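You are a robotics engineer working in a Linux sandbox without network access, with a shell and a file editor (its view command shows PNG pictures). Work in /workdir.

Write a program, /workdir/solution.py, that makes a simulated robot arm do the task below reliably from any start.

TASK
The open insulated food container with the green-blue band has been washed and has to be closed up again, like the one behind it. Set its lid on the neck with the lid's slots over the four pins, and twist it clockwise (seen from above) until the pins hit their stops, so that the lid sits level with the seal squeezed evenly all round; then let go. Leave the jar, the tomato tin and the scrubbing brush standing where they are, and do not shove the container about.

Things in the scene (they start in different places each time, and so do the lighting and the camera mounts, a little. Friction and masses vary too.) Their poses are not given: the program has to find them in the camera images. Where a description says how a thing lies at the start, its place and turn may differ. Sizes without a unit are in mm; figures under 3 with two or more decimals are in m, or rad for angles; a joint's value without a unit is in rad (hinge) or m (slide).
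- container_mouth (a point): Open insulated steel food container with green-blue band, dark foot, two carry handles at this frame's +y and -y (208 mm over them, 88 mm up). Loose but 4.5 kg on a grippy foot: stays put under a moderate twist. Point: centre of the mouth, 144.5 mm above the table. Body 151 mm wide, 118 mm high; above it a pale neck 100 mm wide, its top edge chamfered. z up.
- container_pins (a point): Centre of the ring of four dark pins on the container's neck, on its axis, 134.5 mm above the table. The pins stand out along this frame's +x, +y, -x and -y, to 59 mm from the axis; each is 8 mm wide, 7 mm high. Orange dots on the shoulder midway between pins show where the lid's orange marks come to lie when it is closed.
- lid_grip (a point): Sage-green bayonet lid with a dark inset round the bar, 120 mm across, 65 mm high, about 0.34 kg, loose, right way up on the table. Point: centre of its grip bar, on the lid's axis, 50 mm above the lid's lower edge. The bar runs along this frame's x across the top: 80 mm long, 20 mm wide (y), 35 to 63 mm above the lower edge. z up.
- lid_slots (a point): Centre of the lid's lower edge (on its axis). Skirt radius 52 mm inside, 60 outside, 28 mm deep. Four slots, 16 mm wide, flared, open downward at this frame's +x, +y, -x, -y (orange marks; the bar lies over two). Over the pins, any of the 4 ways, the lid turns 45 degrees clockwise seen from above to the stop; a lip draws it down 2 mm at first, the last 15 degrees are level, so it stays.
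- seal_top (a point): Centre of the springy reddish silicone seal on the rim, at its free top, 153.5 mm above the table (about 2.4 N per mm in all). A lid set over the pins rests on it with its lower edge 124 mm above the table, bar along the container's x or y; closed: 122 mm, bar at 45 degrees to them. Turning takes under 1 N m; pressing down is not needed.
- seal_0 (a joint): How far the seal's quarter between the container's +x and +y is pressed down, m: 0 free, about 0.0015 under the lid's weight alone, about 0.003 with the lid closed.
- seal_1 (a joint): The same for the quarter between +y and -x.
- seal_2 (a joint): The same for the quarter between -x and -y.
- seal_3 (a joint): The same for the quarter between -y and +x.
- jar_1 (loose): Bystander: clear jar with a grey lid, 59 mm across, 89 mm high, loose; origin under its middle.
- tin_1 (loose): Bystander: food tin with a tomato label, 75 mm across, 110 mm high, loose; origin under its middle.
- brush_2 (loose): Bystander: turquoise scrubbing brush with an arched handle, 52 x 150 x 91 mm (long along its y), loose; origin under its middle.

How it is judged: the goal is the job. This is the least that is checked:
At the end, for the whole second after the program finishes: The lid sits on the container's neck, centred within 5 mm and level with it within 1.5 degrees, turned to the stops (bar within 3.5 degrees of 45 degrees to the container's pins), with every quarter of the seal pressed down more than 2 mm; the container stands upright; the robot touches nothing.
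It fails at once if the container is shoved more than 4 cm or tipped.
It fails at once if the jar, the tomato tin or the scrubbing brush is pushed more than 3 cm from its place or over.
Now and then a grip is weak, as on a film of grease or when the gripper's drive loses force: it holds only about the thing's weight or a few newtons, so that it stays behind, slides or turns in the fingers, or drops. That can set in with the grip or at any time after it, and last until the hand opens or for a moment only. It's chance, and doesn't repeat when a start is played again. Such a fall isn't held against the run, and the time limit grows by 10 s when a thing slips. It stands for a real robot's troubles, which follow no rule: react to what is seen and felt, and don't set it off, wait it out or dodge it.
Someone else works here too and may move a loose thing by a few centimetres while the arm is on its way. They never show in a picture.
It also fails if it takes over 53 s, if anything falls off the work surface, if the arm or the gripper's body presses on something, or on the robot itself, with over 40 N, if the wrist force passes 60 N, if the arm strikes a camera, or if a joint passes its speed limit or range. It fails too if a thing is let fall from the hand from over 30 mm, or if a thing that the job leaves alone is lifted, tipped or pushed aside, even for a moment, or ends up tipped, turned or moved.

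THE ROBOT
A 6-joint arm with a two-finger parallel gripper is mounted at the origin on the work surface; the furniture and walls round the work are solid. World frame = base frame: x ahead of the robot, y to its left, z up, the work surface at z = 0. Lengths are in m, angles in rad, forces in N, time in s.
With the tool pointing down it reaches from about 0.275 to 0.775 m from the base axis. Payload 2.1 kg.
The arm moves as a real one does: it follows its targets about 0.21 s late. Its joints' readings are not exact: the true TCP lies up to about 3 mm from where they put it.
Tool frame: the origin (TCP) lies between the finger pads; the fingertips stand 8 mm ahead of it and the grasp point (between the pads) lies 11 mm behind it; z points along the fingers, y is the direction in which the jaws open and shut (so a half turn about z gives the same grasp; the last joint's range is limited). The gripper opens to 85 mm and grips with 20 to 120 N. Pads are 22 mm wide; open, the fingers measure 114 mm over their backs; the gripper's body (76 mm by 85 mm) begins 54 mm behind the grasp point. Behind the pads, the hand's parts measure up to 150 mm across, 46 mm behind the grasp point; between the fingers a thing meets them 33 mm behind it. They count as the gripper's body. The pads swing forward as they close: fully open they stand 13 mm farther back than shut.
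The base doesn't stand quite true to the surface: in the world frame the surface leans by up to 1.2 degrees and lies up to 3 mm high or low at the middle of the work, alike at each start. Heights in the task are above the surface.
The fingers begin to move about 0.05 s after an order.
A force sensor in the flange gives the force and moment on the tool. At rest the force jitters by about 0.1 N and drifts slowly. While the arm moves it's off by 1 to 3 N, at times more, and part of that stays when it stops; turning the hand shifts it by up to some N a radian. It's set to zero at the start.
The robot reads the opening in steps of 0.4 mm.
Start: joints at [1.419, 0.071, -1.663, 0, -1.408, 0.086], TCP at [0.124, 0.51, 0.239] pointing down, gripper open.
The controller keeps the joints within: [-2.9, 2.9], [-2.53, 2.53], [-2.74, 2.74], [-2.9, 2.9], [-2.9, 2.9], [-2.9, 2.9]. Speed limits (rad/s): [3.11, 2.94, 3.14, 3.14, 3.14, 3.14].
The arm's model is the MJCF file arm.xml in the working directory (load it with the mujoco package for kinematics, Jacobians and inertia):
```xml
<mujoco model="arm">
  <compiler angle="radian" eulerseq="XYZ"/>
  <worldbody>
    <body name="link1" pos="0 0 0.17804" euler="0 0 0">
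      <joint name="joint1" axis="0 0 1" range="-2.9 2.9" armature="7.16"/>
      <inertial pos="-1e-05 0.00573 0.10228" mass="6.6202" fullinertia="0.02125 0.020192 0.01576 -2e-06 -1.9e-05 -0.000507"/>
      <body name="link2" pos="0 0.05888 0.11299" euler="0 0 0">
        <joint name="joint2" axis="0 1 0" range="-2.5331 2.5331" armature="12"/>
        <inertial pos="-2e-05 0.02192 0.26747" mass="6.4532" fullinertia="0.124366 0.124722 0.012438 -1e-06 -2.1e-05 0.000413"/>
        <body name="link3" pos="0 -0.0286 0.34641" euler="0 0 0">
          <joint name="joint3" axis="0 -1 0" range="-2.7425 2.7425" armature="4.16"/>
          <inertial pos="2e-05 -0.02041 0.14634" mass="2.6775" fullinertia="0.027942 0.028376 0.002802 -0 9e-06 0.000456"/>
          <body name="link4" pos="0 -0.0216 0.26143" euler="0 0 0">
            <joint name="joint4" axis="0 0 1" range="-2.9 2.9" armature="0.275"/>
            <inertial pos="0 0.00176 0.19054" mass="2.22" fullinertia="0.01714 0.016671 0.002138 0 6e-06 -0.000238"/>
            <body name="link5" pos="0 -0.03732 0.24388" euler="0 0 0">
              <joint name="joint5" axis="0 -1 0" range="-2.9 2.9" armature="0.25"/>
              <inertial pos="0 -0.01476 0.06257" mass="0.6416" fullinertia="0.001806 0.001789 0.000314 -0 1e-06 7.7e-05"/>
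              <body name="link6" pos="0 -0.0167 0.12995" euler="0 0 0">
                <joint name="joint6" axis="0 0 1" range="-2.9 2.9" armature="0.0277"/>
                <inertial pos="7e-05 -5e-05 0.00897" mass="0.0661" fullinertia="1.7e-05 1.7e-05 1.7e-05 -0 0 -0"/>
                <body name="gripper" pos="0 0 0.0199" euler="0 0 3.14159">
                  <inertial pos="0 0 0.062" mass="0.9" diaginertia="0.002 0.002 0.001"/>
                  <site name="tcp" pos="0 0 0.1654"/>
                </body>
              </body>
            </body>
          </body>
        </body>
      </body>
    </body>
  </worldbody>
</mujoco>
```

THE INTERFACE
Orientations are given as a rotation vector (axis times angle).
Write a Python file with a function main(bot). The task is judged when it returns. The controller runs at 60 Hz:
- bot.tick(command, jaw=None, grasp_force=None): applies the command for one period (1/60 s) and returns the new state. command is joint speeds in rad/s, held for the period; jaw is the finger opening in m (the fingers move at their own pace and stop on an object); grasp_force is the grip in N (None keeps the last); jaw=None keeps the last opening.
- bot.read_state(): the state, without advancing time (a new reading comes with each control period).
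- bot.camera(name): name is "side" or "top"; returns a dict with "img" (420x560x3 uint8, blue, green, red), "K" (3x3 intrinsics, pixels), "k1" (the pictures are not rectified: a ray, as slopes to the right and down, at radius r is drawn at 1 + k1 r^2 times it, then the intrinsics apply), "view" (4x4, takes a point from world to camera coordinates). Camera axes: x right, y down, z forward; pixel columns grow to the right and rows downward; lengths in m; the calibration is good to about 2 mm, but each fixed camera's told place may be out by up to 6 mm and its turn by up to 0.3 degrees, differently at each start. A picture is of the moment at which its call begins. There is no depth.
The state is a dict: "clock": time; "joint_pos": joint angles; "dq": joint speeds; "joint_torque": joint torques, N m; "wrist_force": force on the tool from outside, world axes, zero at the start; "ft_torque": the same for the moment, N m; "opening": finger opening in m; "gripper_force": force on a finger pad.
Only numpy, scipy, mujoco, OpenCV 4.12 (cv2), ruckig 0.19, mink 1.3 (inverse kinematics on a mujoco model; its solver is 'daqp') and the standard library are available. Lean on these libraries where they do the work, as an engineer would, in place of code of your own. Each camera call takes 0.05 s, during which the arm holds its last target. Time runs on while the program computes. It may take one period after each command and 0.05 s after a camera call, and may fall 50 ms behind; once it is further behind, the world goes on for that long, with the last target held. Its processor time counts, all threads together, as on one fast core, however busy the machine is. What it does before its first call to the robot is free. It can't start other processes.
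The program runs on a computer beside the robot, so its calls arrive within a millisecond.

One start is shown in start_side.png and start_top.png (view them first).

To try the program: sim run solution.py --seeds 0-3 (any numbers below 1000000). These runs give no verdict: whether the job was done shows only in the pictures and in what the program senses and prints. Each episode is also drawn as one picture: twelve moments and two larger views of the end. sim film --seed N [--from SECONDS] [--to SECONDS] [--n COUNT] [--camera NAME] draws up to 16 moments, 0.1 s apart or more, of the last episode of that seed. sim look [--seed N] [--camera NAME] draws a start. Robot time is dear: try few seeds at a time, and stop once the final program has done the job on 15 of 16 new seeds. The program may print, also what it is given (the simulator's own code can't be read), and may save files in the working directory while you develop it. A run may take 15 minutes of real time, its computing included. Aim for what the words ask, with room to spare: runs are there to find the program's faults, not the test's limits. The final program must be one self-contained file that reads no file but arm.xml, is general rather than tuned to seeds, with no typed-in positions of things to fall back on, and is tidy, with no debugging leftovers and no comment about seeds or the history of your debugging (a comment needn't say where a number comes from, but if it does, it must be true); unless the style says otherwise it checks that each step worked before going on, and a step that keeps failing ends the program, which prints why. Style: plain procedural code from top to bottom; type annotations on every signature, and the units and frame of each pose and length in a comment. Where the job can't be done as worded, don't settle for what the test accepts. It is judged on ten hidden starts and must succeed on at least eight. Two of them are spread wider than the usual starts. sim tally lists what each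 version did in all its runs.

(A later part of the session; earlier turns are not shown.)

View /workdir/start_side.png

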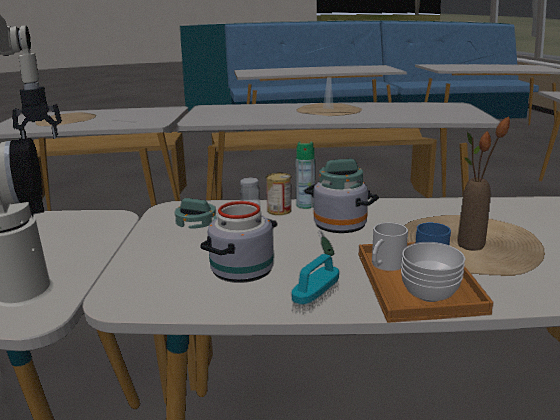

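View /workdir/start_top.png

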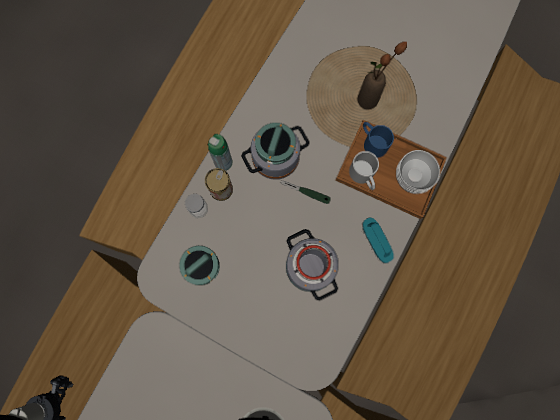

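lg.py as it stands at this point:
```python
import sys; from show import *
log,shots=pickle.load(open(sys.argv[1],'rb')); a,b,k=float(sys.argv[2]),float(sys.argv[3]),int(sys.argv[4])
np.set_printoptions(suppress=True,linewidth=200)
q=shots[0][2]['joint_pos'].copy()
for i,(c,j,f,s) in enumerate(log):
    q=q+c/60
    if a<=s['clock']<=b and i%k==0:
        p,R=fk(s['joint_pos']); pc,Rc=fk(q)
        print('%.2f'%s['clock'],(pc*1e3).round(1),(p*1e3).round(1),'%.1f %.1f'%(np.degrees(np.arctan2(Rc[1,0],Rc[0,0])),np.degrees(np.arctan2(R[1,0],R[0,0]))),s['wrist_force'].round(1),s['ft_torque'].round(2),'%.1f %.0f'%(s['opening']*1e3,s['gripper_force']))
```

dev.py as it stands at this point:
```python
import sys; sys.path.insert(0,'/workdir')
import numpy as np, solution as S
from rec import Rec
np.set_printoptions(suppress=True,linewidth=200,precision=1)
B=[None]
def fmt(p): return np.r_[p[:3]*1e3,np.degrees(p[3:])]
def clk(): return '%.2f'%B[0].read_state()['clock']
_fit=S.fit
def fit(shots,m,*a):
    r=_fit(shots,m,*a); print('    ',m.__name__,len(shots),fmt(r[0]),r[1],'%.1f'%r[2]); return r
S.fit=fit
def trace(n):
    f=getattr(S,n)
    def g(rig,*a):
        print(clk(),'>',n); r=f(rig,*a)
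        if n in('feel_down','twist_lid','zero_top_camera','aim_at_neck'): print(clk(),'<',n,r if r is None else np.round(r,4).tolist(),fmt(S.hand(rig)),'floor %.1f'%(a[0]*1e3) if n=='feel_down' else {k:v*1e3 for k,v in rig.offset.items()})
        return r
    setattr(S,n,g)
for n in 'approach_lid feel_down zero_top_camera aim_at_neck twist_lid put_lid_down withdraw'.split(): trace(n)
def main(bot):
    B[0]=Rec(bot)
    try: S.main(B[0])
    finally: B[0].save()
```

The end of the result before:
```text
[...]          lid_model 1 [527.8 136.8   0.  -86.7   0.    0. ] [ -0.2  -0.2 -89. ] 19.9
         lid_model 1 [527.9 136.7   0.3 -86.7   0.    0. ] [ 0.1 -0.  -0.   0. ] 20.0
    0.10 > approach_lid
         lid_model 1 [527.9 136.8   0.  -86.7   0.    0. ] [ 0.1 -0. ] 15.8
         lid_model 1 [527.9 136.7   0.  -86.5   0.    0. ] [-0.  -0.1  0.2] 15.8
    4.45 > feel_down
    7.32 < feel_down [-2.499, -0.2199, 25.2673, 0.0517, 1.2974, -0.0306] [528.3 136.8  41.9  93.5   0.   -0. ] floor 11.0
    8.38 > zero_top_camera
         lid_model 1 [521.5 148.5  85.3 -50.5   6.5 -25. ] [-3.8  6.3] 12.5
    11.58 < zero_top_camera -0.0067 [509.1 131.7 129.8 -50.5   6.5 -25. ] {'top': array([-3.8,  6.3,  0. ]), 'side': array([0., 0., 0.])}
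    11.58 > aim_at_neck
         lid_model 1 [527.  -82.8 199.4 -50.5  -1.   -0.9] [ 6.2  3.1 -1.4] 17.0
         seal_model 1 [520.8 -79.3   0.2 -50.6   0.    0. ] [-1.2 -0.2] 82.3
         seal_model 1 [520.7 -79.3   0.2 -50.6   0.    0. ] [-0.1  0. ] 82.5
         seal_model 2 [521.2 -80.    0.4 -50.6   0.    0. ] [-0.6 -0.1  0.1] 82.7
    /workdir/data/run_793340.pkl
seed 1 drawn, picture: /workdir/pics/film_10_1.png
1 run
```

```bash
cd /workdir; sed -i 's/r if r is None else np.round(r,4)/r if r is None or isinstance(r,bool) else np.round(r,4)/; s/else np.round(r,4).tolist()/else np.round(r,4).tolist()/' dev.py; sim run dev.py --seeds 1; python lg.py data/run_793340.pkl 14.5 24 5
```

```text
seed 1: ran (27.37 s, 0.16 s of it while the program computed)
  peaks (forces smoothed over 0.04 s; joint_speed as a share of its limit): {'wrist_N': 22.3, 'joint_speed': 0.55}
  printed:
         seal_model 1 [518.  -73.7   0.    0.    0.    0. ] [ 2.  -0.7] 83.7
         handles_model 1 [518.  -73.7   0.  -50.6   0.    0. ] [-51.9] 161.6
         lid_model 1 [527.8 136.8   0.  -86.7   0.    0. ] [ -0.2  -0.2 -89. ] 19.9
         lid_model 1 [527.9 136.7   0.3 -86.7   0.    0. ] [ 0.1 -0.  -0.   0. ] 20.0
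    0.10 > approach_lid
         lid_model 1 [527.9 136.8   0.  -86.7   0.    0. ] [ 0.1 -0. ] 15.8
         lid_model 1 [527.9 136.7   0.  -86.5   0.    0. ] [-0.  -0.1  0.2] 15.8
    4.45 > feel_down
    7.32 < feel_down [-2.499, -0.2199, 25.2673, 0.0517, 1.2974, -0.0306] [528.3 136.8  41.9  93.5   0.   -0. ] floor 11.0
    8.38 > zero_top_camera
         lid_model 1 [521.5 148.5  85.3 -50.5   6.5 -25. ] [-3.8  6.3] 12.5
    11.58 < zero_top_camera -0.0067 [509.1 131.7 129.8 -50.5   6.5 -25. ] {'top': array([-3.8,  6.3,  0. ]), 'side': array([0., 0., 0.])}
    11.58 > aim_at_neck
         lid_model 1 [527.  -82.8 199.4 -50.5  -1.   -0.9] [ 6.2  3.1 -1.4] 17.0
         seal_model 1 [520.8 -79.3   0.2 -50.6   0.    0. ] [-1.2 -0.2] 82.3
         seal_model 1 [520.7 -79.3   0.2 -50.6   0.    0. ] [-0.1  0. ] 82.5
         seal_model 2 [521.2 -80.    0.4 -50.6   0.    0. ] [-0.6 -0.1  0.1] 82.7
    14.22 < aim_at_neck True [526.5 -84.2 250.5 -50.5  -0.   -0. ] {'top': array([-3.8,  6.3,  0. ]), 'side': array([ 4.9, -3.8, -3. ])}
    15.19 > feel_down
    18.06 < feel_down [-0.7844, 1.0452, 9.3821, 0.1535, 0.339, -0.0076] [525.9 -85.3 168.7 -50.6  -0.   -0. ] floor 158.4
    18.06 > twist_lid
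    The twist ended without the stops being felt.
    22.56 < twist_lid None [ 517.   -84.8  167.8 -107.4   -0.    -0. ] {'top': array([-3.8,  6.3,  0. ]), 'side': array([ 4.9, -3.8, -3. ])}
    23.06 > withdraw
         seal_model 1 [ 756.  -293.8    0.4    0.     0.     0. ] [0.  1.2] 21.2
         handles_model 1 [518.9 -79.2   0.4 -62.6   0.    0. ] [ -2.3   0.9 -12.3] 163.4
         lid_model 1 [519.  -79.4 124.4  73.3   0.    0. ] [-2.8 -2.3 75.3] 20.1
         lid_model 1 [519.3 -79.5 121.5  73.3   0.    0. ] [ 0.  -0.   0.  -0.1] 20.1
         lid_model 2 [518.8 -79.4 121.9  73.3   0.    0. ] [-0.4  0.1 -0.  -2.4] 20.2
    The lid is closed.
    /workdir/data/run_793340.pkl
seed 1 drawn, picture: /workdir/pics/film_11_1.png
1 run
14.57 [525.7 -85.2 218.4] [526.9 -85.2 243. ] -50.6 -50.6 [-9.2  5.9 -2.9] [ 0.01  0.03 -0.1 ] 18.1 98
14.66 [525.5 -85.3 210.5] [526.4 -85.2 233.1] -50.6 -50.6 [-9.1  5.  -3.6] [ 0.01  0.04 -0.11] 18.1 98
14.74 [525.5 -85.3 208.4] [525.7 -85.2 222.6] -50.6 -50.6 [-9.1  4.7 -3.8] [ 0.02  0.04 -0.11] 18.1 98
14.82 [525.5 -85.3 208.4] [525.3 -85.2 214.9] -50.6 -50.6 [-8.9  5.2 -4. ] [ 0.01  0.05 -0.1 ] 18.1 98
14.91 [525.5 -85.3 208.4] [525.4 -85.3 211.2] -50.6 -50.6 [-9.9  5.7 -3.8] [ 0.01  0.06 -0.11] 18.1 98
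14.99 [525.5 -85.3 208.4] [525.7 -85.3 210.1] -50.6 -50.6 [-9.4  5.1 -3.4] [ 0.01  0.04 -0.11] 18.1 98
15.07 [525.5 -85.3 208.4] [525.9 -85.3 209.6] -50.6 -50.6 [-9.3  5.  -3.6] [ 0.01  0.04 -0.11] 18.1 98
15.16 [525.5 -85.3 208.4] [525.9 -85.3 209.3] -50.6 -50.6 [-9.6  4.7 -3.3] [-0.    0.04 -0.12] 18.1 98
15.24 [525.5 -85.3 207.6] [525.8 -85.3 209.2] -50.6 -50.6 [-9.4  4.8 -3.6] [ 0.01  0.05 -0.12] 18.1 98
15.32 [525.5 -85.3 206.2] [525.9 -85.3 208.9] -50.6 -50.6 [-9.4  4.6 -3.6] [ 0.01  0.04 -0.12] 18.1 98
15.41 [525.5 -85.3 204.9] [525.9 -85.3 208.2] -50.6 -50.6 [-9.2  4.8 -3.4] [ 0.01  0.04 -0.11] 18.1 98
15.49 [525.5 -85.3 203.6] [525.8 -85.3 207. ] -50.6 -50.6 [-9.1  4.5 -3.5] [ 0.01  0.05 -0.11] 18.1 98
15.57 [525.5 -85.3 202.2] [525.7 -85.3 205.7] -50.6 -50.6 [-9.5  4.7 -4. ] [ 0.01  0.05 -0.11] 18.1 98
15.66 [525.5 -85.3 200.9] [525.7 -85.3 204.4] -50.6 -50.6 [-9.6  4.9 -4.1] [ 0.02  0.05 -0.12] 18.1 98
15.74 [525.5 -85.3 199.6] [525.7 -85.3 203. ] -50.6 -50.6 [-9.9  5.5 -4. ] [ 0.02  0.05 -0.12] 18.1 98
15.82 [525.5 -85.3 198.2] [525.7 -85.3 201.7] -50.6 -50.6 [-9.8  5.6 -4.2] [ 0.02  0.05 -0.12] 18.1 98
15.91 [525.5 -85.3 196.9] [525.7 -85.3 200.4] -50.6 -50.6 [-10.    5.7  -4.2] [ 0.02  0.05 -0.11] 18.1 98
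15.99 [525.5 -85.3 195.6] [525.7 -85.3 199.1] -50.6 -50.6 [-10.    4.8  -3.7] [ 0.01  0.05 -0.12] 18.1 98
16.07 [525.5 -85.3 194.2] [525.7 -85.3 197.7] -50.6 -50.6 [-10.    4.5  -3.5] [ 0.    0.05 -0.11] 18.1 98
16.16 [525.5 -85.3 192.9] [525.7 -85.3 196.4] -50.6 -50.6 [-9.6  4.8 -3.6] [ 0.01  0.04 -0.12] 18.1 98
16.24 [525.5 -85.3 191.6] [525.7 -85.3 195.1] -50.6 -50.6 [-9.7  5.3 -3.1] [ 0.01  0.04 -0.12] 18.1 98
16.32 [525.5 -85.3 190.2] [525.7 -85.3 193.8] -50.6 -50.6 [-9.2  5.5 -3.4] [ 0.02  0.05 -0.11] 18.1 98
16.41 [525.5 -85.3 188.9] [525.7 -85.3 192.4] -50.6 -50.6 [-9.5  4.7 -3.4] [ 0.01  0.04 -0.12] 18.1 98
16.49 [525.5 -85.3 187.6] [525.7 -85.3 191.1] -50.6 -50.6 [-9.6  5.1 -3.5] [ 0.01  0.05 -0.11] 18.1 98
16.57 [525.5 -85.3 186.2] [525.7 -85.3 189.8] -50.6 -50.6 [-9.3  5.3 -3.4] [ 0.01  0.04 -0.11] 18.1 98
16.66 [525.5 -85.3 184.9] [525.7 -85.3 188.4] -50.6 -50.6 [-9.7  5.5 -3.2] [-0.    0.04 -0.11] 18.1 98
16.74 [525.5 -85.3 183.6] [525.7 -85.3 187.1] -50.6 -50.6 [-9.6  5.4 -3. ] [-0.    0.04 -0.12] 18.1 98
16.82 [525.5 -85.3 182.2] [525.7 -85.3 185.8] -50.6 -50.6 [-9.8  5.  -3.7] [ 0.01  0.04 -0.12] 18.1 98
16.91 [525.5 -85.3 180.9] [525.7 -85.3 184.4] -50.6 -50.6 [-9.3  4.9 -3.9] [ 0.01  0.05 -0.11] 18.1 98
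16.99 [525.5 -85.3 179.6] [525.7 -85.3 183.1] -50.6 -50.6 [-9.8  4.8 -3.3] [ 0.01  0.04 -0.11] 18.1 98
17.07 [525.5 -85.3 178.2] [525.7 -85.3 181.7] -50.6 -50.6 [-9.3  4.8 -3.6] [ 0.01  0.04 -0.11] 18.1 98
17.16 [525.5 -85.3 176.9] [525.7 -85.3 180.4] -50.6 -50.6 [-9.4  5.7 -3. ] [-0.    0.04 -0.11] 18.1 98
17.24 [525.5 -85.3 175.6] [525.7 -85.3 179.1] -50.6 -50.6 [-9.3  5.6 -3.7] [ 0.01  0.04 -0.11] 18.1 98
17.32 [525.5 -85.3 174.2] [525.7 -85.3 177.8] -50.6 -50.6 [-9.3  5.2 -4.1] [ 0.02  0.04 -0.11] 18.1 98
17.41 [525.5 -85.3 172.9] [525.8 -85.3 176.4] -50.6 -50.6 [-9.3  5.  -3.9] [ 0.01  0.05 -0.1 ] 18.1 98
17.49 [525.5 -85.3 171.6] [525.7 -85.3 175.1] -50.6 -50.6 [-8.8  5.1 -3.5] [ 0.01  0.04 -0.1 ] 18.1 98
17.57 [525.5 -85.3 170.2] [525.8 -85.3 173.8] -50.6 -50.6 [-9.4  5.4 -3.6] [ 0.02  0.05 -0.1 ] 18.1 98
17.66 [525.5 -85.3 168.9] [525.8 -85.3 172.5] -50.6 -50.6 [-9.9  5.3 -2.4] [ 0.06  0.13 -0.11] 18.1 98
17.74 [525.5 -85.3 167.6] [525.8 -85.3 171.3] -50.6 -50.6 [-9.9  6.2 -0.4] [ 0.09  0.27 -0.09] 18.1 98
17.82 [525.5 -85.2 166.2] [525.8 -85.3 170.2] -50.6 -50.6 [-10.4   6.3   2.6] [ 0.12  0.42 -0.08] 18.1 99
17.91 [525.4 -85.2 169.7] [525.9 -85.3 169. ] -50.6 -50.6 [-10.4   5.7   5.2] [ 0.15  0.48 -0.08] 18.1 99
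17.99 [525.4 -85.2 169.7] [525.9 -85.3 168.6] -50.6 -50.6 [-10.2   5.7   5.7] [ 0.16  0.35 -0.1 ] 18.1 99
18.07 [525.4 -85.2 169.7] [525.9 -85.3 168.7] -50.6 -50.6 [-8.9  5.7  5.9] [ 0.15  0.11 -0.11] 18.1 99
18.16 [525.4 -85.3 169.7] [525.9 -85.3 168.9] -51.3 -50.6 [-8.6  5.1  5.4] [ 0.14  0.06 -0.1 ] 18.1 99
18.24 [525.2 -85.4 169.7] [525.7 -85.3 169.1] -52.7 -50.8 [-8.6  4.2  5.1] [-0.04  0.1  -0.05] 18.1 99
18.32 [525.  -85.5 169.7] [525.5 -85.3 169.3] -54.9 -51.5 [-9.7  4.4  4.4] [ 0.04  0.25 -0.06] 18.1 99
18.41 [524.8 -85.7 169.7] [525.4 -85.4 169.6] -57.3 -52.7 [-9.4  4.6  3.6] [ 0.04  0.27 -0.06] 18.1 99
18.49 [524.5 -85.8 169.7] [525.4 -85.6 169.9] -59.7 -54.5 [-10.3   5.3   3. ] [ 0.03  0.26 -0.04] 18.1 99
18.57 [524.3 -86.  169.7] [525.5 -85.7 170.2] -62.0 -56.6 [-9.5  5.2  1.6] [ 0.03  0.24 -0.06] 18.1 99
18.66 [524.  -86.1 169.7] [525.3 -85.9 170.2] -64.4 -58.9 [-8.8  5.1  2.2] [ 0.02  0.23 -0.05] 18.1 99
18.74 [523.7 -86.2 169.7] [525.  -86.  170.2] -66.8 -61.2 [-9.3  5.2  1.9] [ 0.06  0.25 -0.03] 18.1 99
18.82 [523.4 -86.3 169.7] [524.7 -86.1 170.2] -69.2 -63.6 [-8.9  5.9  2.4] [ 0.03  0.22 -0.06] 18.1 99
18.91 [523.2 -86.4 169.7] [524.4 -86.2 170.2] -71.6 -66.0 [-8.5  5.7  0.8] [ 0.16  0.18 -0.04] 18.1 98
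18.99 [522.9 -86.5 169.7] [524.  -86.3 170. ] -74.0 -68.3 [-7.8  7.1 -1.2] [ 0.37  0.07 -0.01] 18.1 98
19.07 [522.6 -86.4 169.7] [523.6 -86.2 169.8] -76.4 -70.7 [-7.5  6.6 -3.7] [0.46 0.07 0.02] 18.1 98
19.16 [522.4 -86.4 169.7] [523.2 -86.  169.5] -78.8 -73.1 [-6.8  8.6 -5.4] [ 0.8  -0.1   0.11] 18.1 98
19.24 [522.1 -86.3 169.6] [522.8 -85.8 169.1] -81.1 -75.5 [-5.1  9.9 -6.8] [ 1.   -0.09  0.18] 18.1 98
19.32 [521.9 -86.1 169.5] [522.4 -85.8 168.9] -83.5 -77.8 [-5.2  9.6 -7.4] [ 0.98 -0.09  0.19] 18.1 98
19.41 [521.6 -85.9 169.4] [522.1 -85.8 168.8] -85.9 -80.2 [-5.4  8.8 -7.1] [ 0.83 -0.02  0.17] 18.1 98
19.49 [521.4 -85.8 169.3] [521.8 -85.8 168.8] -88.1 -82.6 [-6.9  7.5 -5.5] [0.47 0.25 0.28] 18.1 98
19.57 [521.1 -85.7 169.2] [521.5 -85.7 168.8] -89.8 -85.0 [-7.2  8.  -5. ] [0.41 0.37 0.32] 18.1 98
19.66 [520.9 -85.6 169.2] [521.2 -85.7 168.8] -91.1 -87.1 [-8.3  8.4 -3.7] [0.43 0.39 0.28] 18.1 98
19.74 [520.7 -85.5 169.1] [520.9 -85.7 168.8] -92.1 -88.9 [-7.7  7.7 -4. ] [0.45 0.36 0.28] 18.1 98
19.82 [520.6 -85.5 169.1] [520.6 -85.7 168.7] -92.9 -90.4 [-7.   7.9 -5.1] [0.51 0.34 0.05] 18.1 98
19.91 [520.4 -85.4 169. ] [520.5 -85.7 168.6] -93.5 -91.6 [-6.7  8.1 -7. ] [0.51 0.37 0.07] 18.1 98
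19.99 [520.3 -85.3 168.9] [520.3 -85.6 168.6] -94.1 -92.5 [-6.8  7.2 -8.9] [0.43 0.36 0.11] 18.1 98
20.07 [520.2 -85.2 168.8] [520.2 -85.6 168.6] -94.7 -93.2 [ -7.    6.2 -10.8] [0.29 0.36 0.15] 18.1 98
20.16 [520.1 -85.2 168.6] [520.1 -85.6 168.6] -95.2 -93.8 [ -7.    6.5 -11.3] [0.18 0.49 0.17] 18.1 98
20.24 [519.9 -85.1 168.4] [519.9 -85.5 168.6] -95.8 -94.4 [ -8.5   5.8 -11.2] [0.15 0.73 0.16] 18.1 98
20.32 [519.7 -85.1 168.3] [519.8 -85.4 168.6] -96.4 -95.0 [ -8.5   5.9 -11.5] [0.13 0.83 0.18] 18.1 98
20.41 [519.4 -85.1 168.1] [519.7 -85.3 168.6] -97.0 -95.6 [ -8.6   5.9 -11.3] [0.07 0.89 0.17] 18.1 98
20.49 [519.2 -85.  167.9] [519.7 -85.3 168.5] -97.5 -96.2 [ -8.4   5.  -11.1] [-0.03  0.9   0.19] 18.1 98
20.57 [519.  -85.1 167.8] [519.6 -85.3 168.5] -98.1 -96.8 [ -8.1   4.4 -10.2] [-0.11  0.83  0.24] 18.1 98
20.66 [518.7 -85.1 167.6] [519.5 -85.3 168.4] -98.7 -97.3 [-7.9  3.6 -9.4] [-0.15  0.79  0.18] 18.1 98
20.74 [518.5 -85.1 167.5] [519.4 -85.3 168.4] -99.2 -97.9 [-8.1  4.2 -8.3] [-0.17  0.71  0.15] 18.1 98
20.82 [518.3 -85.1 167.4] [519.3 -85.3 168.4] -99.8 -98.5 [-7.6  4.6 -7.6] [-0.12  0.61  0.14] 18.1 98
20.91 [518.2 -85.1 167.3] [519.2 -85.3 168.3] -100.4 -99.0 [-7.6  5.2 -7.4] [-0.02  0.53  0.13] 18.1 98
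20.99 [518.  -85.1 167.2] [519.  -85.2 168.3] -101.0 -99.6 [-6.6  6.5 -6. ] [0.09 0.47 0.11] 18.1 99
21.07 [517.9 -85.1 167.1] [518.9 -85.2 168.2] -101.5 -100.2 [-6.9  6.7 -4.2] [0.23 0.44 0.08] 18.1 99
21.16 [517.8 -85.  167.1] [518.8 -85.1 168.2] -102.1 -100.8 [-6.3  7.8 -3.4] [0.34 0.39 0.06] 18.1 99
21.24 [517.6 -84.9 167.1] [518.6 -85.1 168.1] -102.7 -101.3 [-6.1  8.3 -2. ] [0.36 0.34 0.03] 18.1 99
21.32 [517.5 -84.9 167.1] [518.5 -85.  168.1] -103.3 -101.9 [-6.3  9.1 -0.5] [0.39 0.29 0.01] 18.1 99
21.41 [517.4 -84.8 167.1] [518.4 -84.9 168. ] -103.8 -102.5 [-6.2  9.2  0.8] [ 0.41  0.25 -0.  ] 18.1 100
21.49 [517.3 -84.7 167.1] [518.2 -84.9 168. ] -104.4 -103.1 [-6.7  9.9  1.7] [ 0.44  0.2  -0.03] 18.1 100
21.57 [517.2 -84.6 167.1] [518.1 -84.8 168. ] -105.0 -103.6 [-6.1  9.9  2.9] [ 0.42  0.18 -0.02] 18.1 100
21.66 [517.1 -84.5 167.1] [518.  -84.8 167.9] -105.5 -104.2 [-6.4  9.8  3.7] [ 0.39  0.19 -0.04] 18.1 100
21.74 [517.1 -84.4 167.1] [517.8 -84.7 167.9] -106.1 -104.8 [-6.8  9.8  4.4] [ 0.35  0.19 -0.05] 18.1 100
21.82 [517.  -84.4 167.1] [517.7 -84.6 167.9] -106.7 -105.3 [-6.9  9.7  5.8] [0.2  0.35 0.  ] 18.1 100
21.91 [516.8 -84.3 167.1] [517.5 -84.6 167.8] -107.3 -105.9 [-10.    7.5   7. ] [-0.18  0.85  0.17] 18.1 101
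21.99 [516.7 -84.4 167.1] [517.3 -84.8 167.8] -107.6 -106.4 [-9.8  5.7  5.7] [-0.49  0.83  0.46] 18.1 101
22.07 [516.6 -84.4 167.1] [517.2 -84.8 167.8] -107.6 -106.9 [-6.6  6.9  4.6] [-0.35  0.35  0.38] 18.1 100
22.16 [516.6 -84.5 167.1] [517.1 -84.8 167.8] -107.6 -107.3 [-6.5  6.7  4.8] [-0.39  0.3   0.37] 18.1 100
22.24 [516.6 -84.5 167.1] [517.1 -84.8 167.8] -107.5 -107.4 [-6.4  6.4  5.2] [-0.41  0.3   0.37] 18.1 100
22.32 [516.5 -84.6 167.1] [517.  -84.8 167.8] -107.5 -107.5 [-6.4  6.3  4.9] [-0.46  0.26  0.36] 18.1 100
22.41 [516.5 -84.7 167.1] [517.  -84.8 167.8] -107.4 -107.5 [-6.3  6.2  5.1] [-0.46  0.22  0.38] 18.1 100
22.49 [516.5 -84.8 167.1] [517.  -84.8 167.8] -107.4 -107.5 [-6.1  6.1  5.4] [-0.47  0.2   0.34] 18.1 100
22.57 [516.5 -84.8 167.1] [517.  -84.8 167.8] -107.4 -107.4 [-6.2  6.3  5.2] [-0.48  0.2   0.3 ] 18.1 100
22.66 [516.5 -84.8 167.1] [517.  -84.6 167.5] -107.4 -107.4 [-6.3  9.7  0.8] [ 0.04  0.04 -0.18] 24.1 0
22.74 [516.5 -84.8 167.1] [516.8 -84.5 167.3] -107.4 -107.4 [-6.2  9.9  0.1] [ 0.05  0.04 -0.18] 36.2 0
22.82 [516.5 -84.8 167.1] [516.8 -84.5 167.3] -107.4 -107.4 [-6.  10.   0.2] [ 0.05  0.04 -0.18] 48.6 0
22.91 [516.5 -84.8 167.1] [516.8 -84.5 167.3] -107.4 -107.4 [-6.  10.2  0.2] [ 0.05  0.03 -0.17] 50.1 0
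22.99 [516.5 -84.8 167.1] [516.8 -84.5 167.3] -107.4 -107.4 [-6.1 10.2  0.3] [ 0.05  0.04 -0.18] 50.1 0
23.07 [516.5 -84.8 167.1] [516.7 -84.6 167.3] -107.4 -107.4 [-6.3 10.7  0.6] [ 0.05  0.04 -0.18] 50.1 0
23.16 [516.5 -84.8 168.4] [516.6 -84.7 167.3] -107.4 -107.4 [-6.1 10.2  0.5] [ 0.05  0.03 -0.18] 50.1 0
23.24 [516.5 -84.8 175.2] [516.4 -84.7 167.3] -107.4 -107.4 [-6.  10.2  0.1] [ 0.05  0.04 -0.18] 50.1 0
23.32 [516.4 -84.8 189.8] [515.9 -84.7 168.9] -107.4 -107.4 [-7.   9.9 -0.8] [ 0.06  0.03 -0.17] 50.1 0
23.41 [516.4 -84.8 208.9] [515.8 -84.7 175.5] -107.4 -107.4 [-6.3 10.1 -0.8] [ 0.06  0.03 -0.18] 50.1 0
23.49 [516.4 -84.8 227.9] [516.2 -84.8 188.2] -107.4 -107.4 [-6.6  9.  -1.5] [ 0.05  0.03 -0.19] 50.1 0
23.57 [516.5 -84.8 242.2] [516.8 -84.8 204.9] -107.4 -107.4 [-7.1 10.4  0.2] [ 0.05  0.03 -0.18] 50.1 0
23.66 [516.5 -84.8 248.8] [517.3 -84.9 222.1] -107.4 -107.4 [-7.1  9.6  0. ] [ 0.06  0.03 -0.18] 50.1 0
23.74 [516.5 -84.8 250. ] [517.6 -84.9 236. ] -107.4 -107.4 [-7.   9.5  0.5] [ 0.07  0.03 -0.19] 50.1 0
23.82 [516.5 -84.5 250. ] [517.5 -84.9 244.2] -107.4 -107.4 [-5.2  9.1  0.6] [ 0.05  0.03 -0.17] 50.1 0
23.91 [516.4 -81.3 250. ] [517.  -84.9 247.4] -107.3 -107.4 [-6.5 10.3 -0.3] [ 0.06  0.04 -0.18] 50.1 0
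23.99 [516.2 -71.7 250. ] [516.5 -84.4 248.5] -107.1 -107.4 [-6.3 10.6 -0.4] [ 0.03  0.03 -0.18] 50.1 0
```

```bash
cd /workdir; sim film --seed 1 --from 18 --to 22.5 --n 16 --camera side; python - <<'E'
import pickle,numpy as np
log,sh=pickle.load(open('data/run_793340.pkl','rb'))
for c,j,f,s in log[::4]:
    if 17.9<s['clock']<22.9: print('%.2f %.2f %.2f  q6 %.1f'%(s['clock'],s['joint_torque'][5],s['ft_torque'][2],np.degrees(s['joint_pos'][5])))
E
```

```text
picture: /workdir/pics/part_0_1.png
17.93 0.01 -0.11  q6 46.3
17.99 0.04 -0.10  q6 46.3
18.06 0.03 -0.11  q6 46.3
18.12 0.05 -0.11  q6 46.3
18.19 0.15 -0.07  q6 46.3
18.26 0.20 -0.06  q6 46.5
18.32 0.22 -0.06  q6 47.1
18.39 0.23 -0.03  q6 48.1
18.46 0.22 -0.06  q6 49.4
18.52 0.20 -0.06  q6 51.0
18.59 0.20 -0.05  q6 52.7
18.66 0.20 -0.05  q6 54.5
18.73 0.19 -0.05  q6 56.3
18.79 0.20 -0.06  q6 58.2
18.86 0.20 -0.04  q6 60.1
18.93 0.23 -0.02  q6 62.0
18.99 0.28 -0.01  q6 63.9
19.06 0.36 -0.01  q6 65.8
19.12 0.37 0.11  q6 67.7
19.19 0.42 0.15  q6 69.6
19.26 0.46 0.21  q6 71.5
19.32 0.47 0.19  q6 73.4
19.39 0.45 0.18  q6 75.3
19.46 0.45 0.18  q6 77.2
19.52 0.50 0.26  q6 79.1
19.59 0.56 0.28  q6 80.9
19.66 0.56 0.28  q6 82.6
19.73 0.55 0.27  q6 84.1
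19.79 0.21 -0.01  q6 85.4
19.86 0.33 0.06  q6 86.4
19.93 0.35 0.08  q6 87.3
19.99 0.39 0.11  q6 88.0
20.06 0.42 0.13  q6 88.6
20.12 0.45 0.16  q6 89.2
20.19 0.45 0.16  q6 89.7
20.26 0.47 0.18  q6 90.2
20.32 0.49 0.18  q6 90.6
20.39 0.46 0.17  q6 91.1
20.46 0.47 0.18  q6 91.6
20.52 0.47 0.18  q6 92.0
20.59 0.44 0.18  q6 92.5
20.66 0.46 0.18  q6 93.0
20.73 0.46 0.16  q6 93.4
20.79 0.44 0.15  q6 93.9
20.86 0.42 0.13  q6 94.3
20.93 0.41 0.12  q6 94.8
20.99 0.39 0.11  q6 95.3
21.06 0.37 0.07  q6 95.7
21.12 0.34 0.07  q6 96.2
21.19 0.33 0.05  q6 96.6
21.26 0.31 0.02  q6 97.1
21.32 0.30 0.01  q6 97.6
21.39 0.28 -0.01  q6 98.0
21.46 0.28 -0.02  q6 98.5
21.52 0.26 -0.02  q6 98.9
21.59 0.26 -0.02  q6 99.4
21.66 0.26 -0.04  q6 99.9
21.73 0.25 -0.05  q6 100.3
21.79 0.25 -0.05  q6 100.8
21.86 0.37 0.07  q6 101.3
21.93 0.53 0.22  q6 101.7
21.99 0.76 0.46  q6 102.1
22.06 0.65 0.36  q6 102.6
22.12 0.66 0.36  q6 102.9
22.19 0.66 0.38  q6 103.0
22.26 0.66 0.37  q6 103.1
22.32 0.66 0.36  q6 103.2
22.39 0.62 0.37  q6 103.2
22.46 0.45 0.36  q6 103.2
22.52 0.39 0.32  q6 103.1
22.59 0.36 0.29  q6 103.1
22.66 0.01 -0.18  q6 103.1
22.73 -0.11 -0.18  q6 103.1
22.79 -0.11 -0.18  q6 103.1
22.86 -0.11 -0.18  q6 103.0
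```

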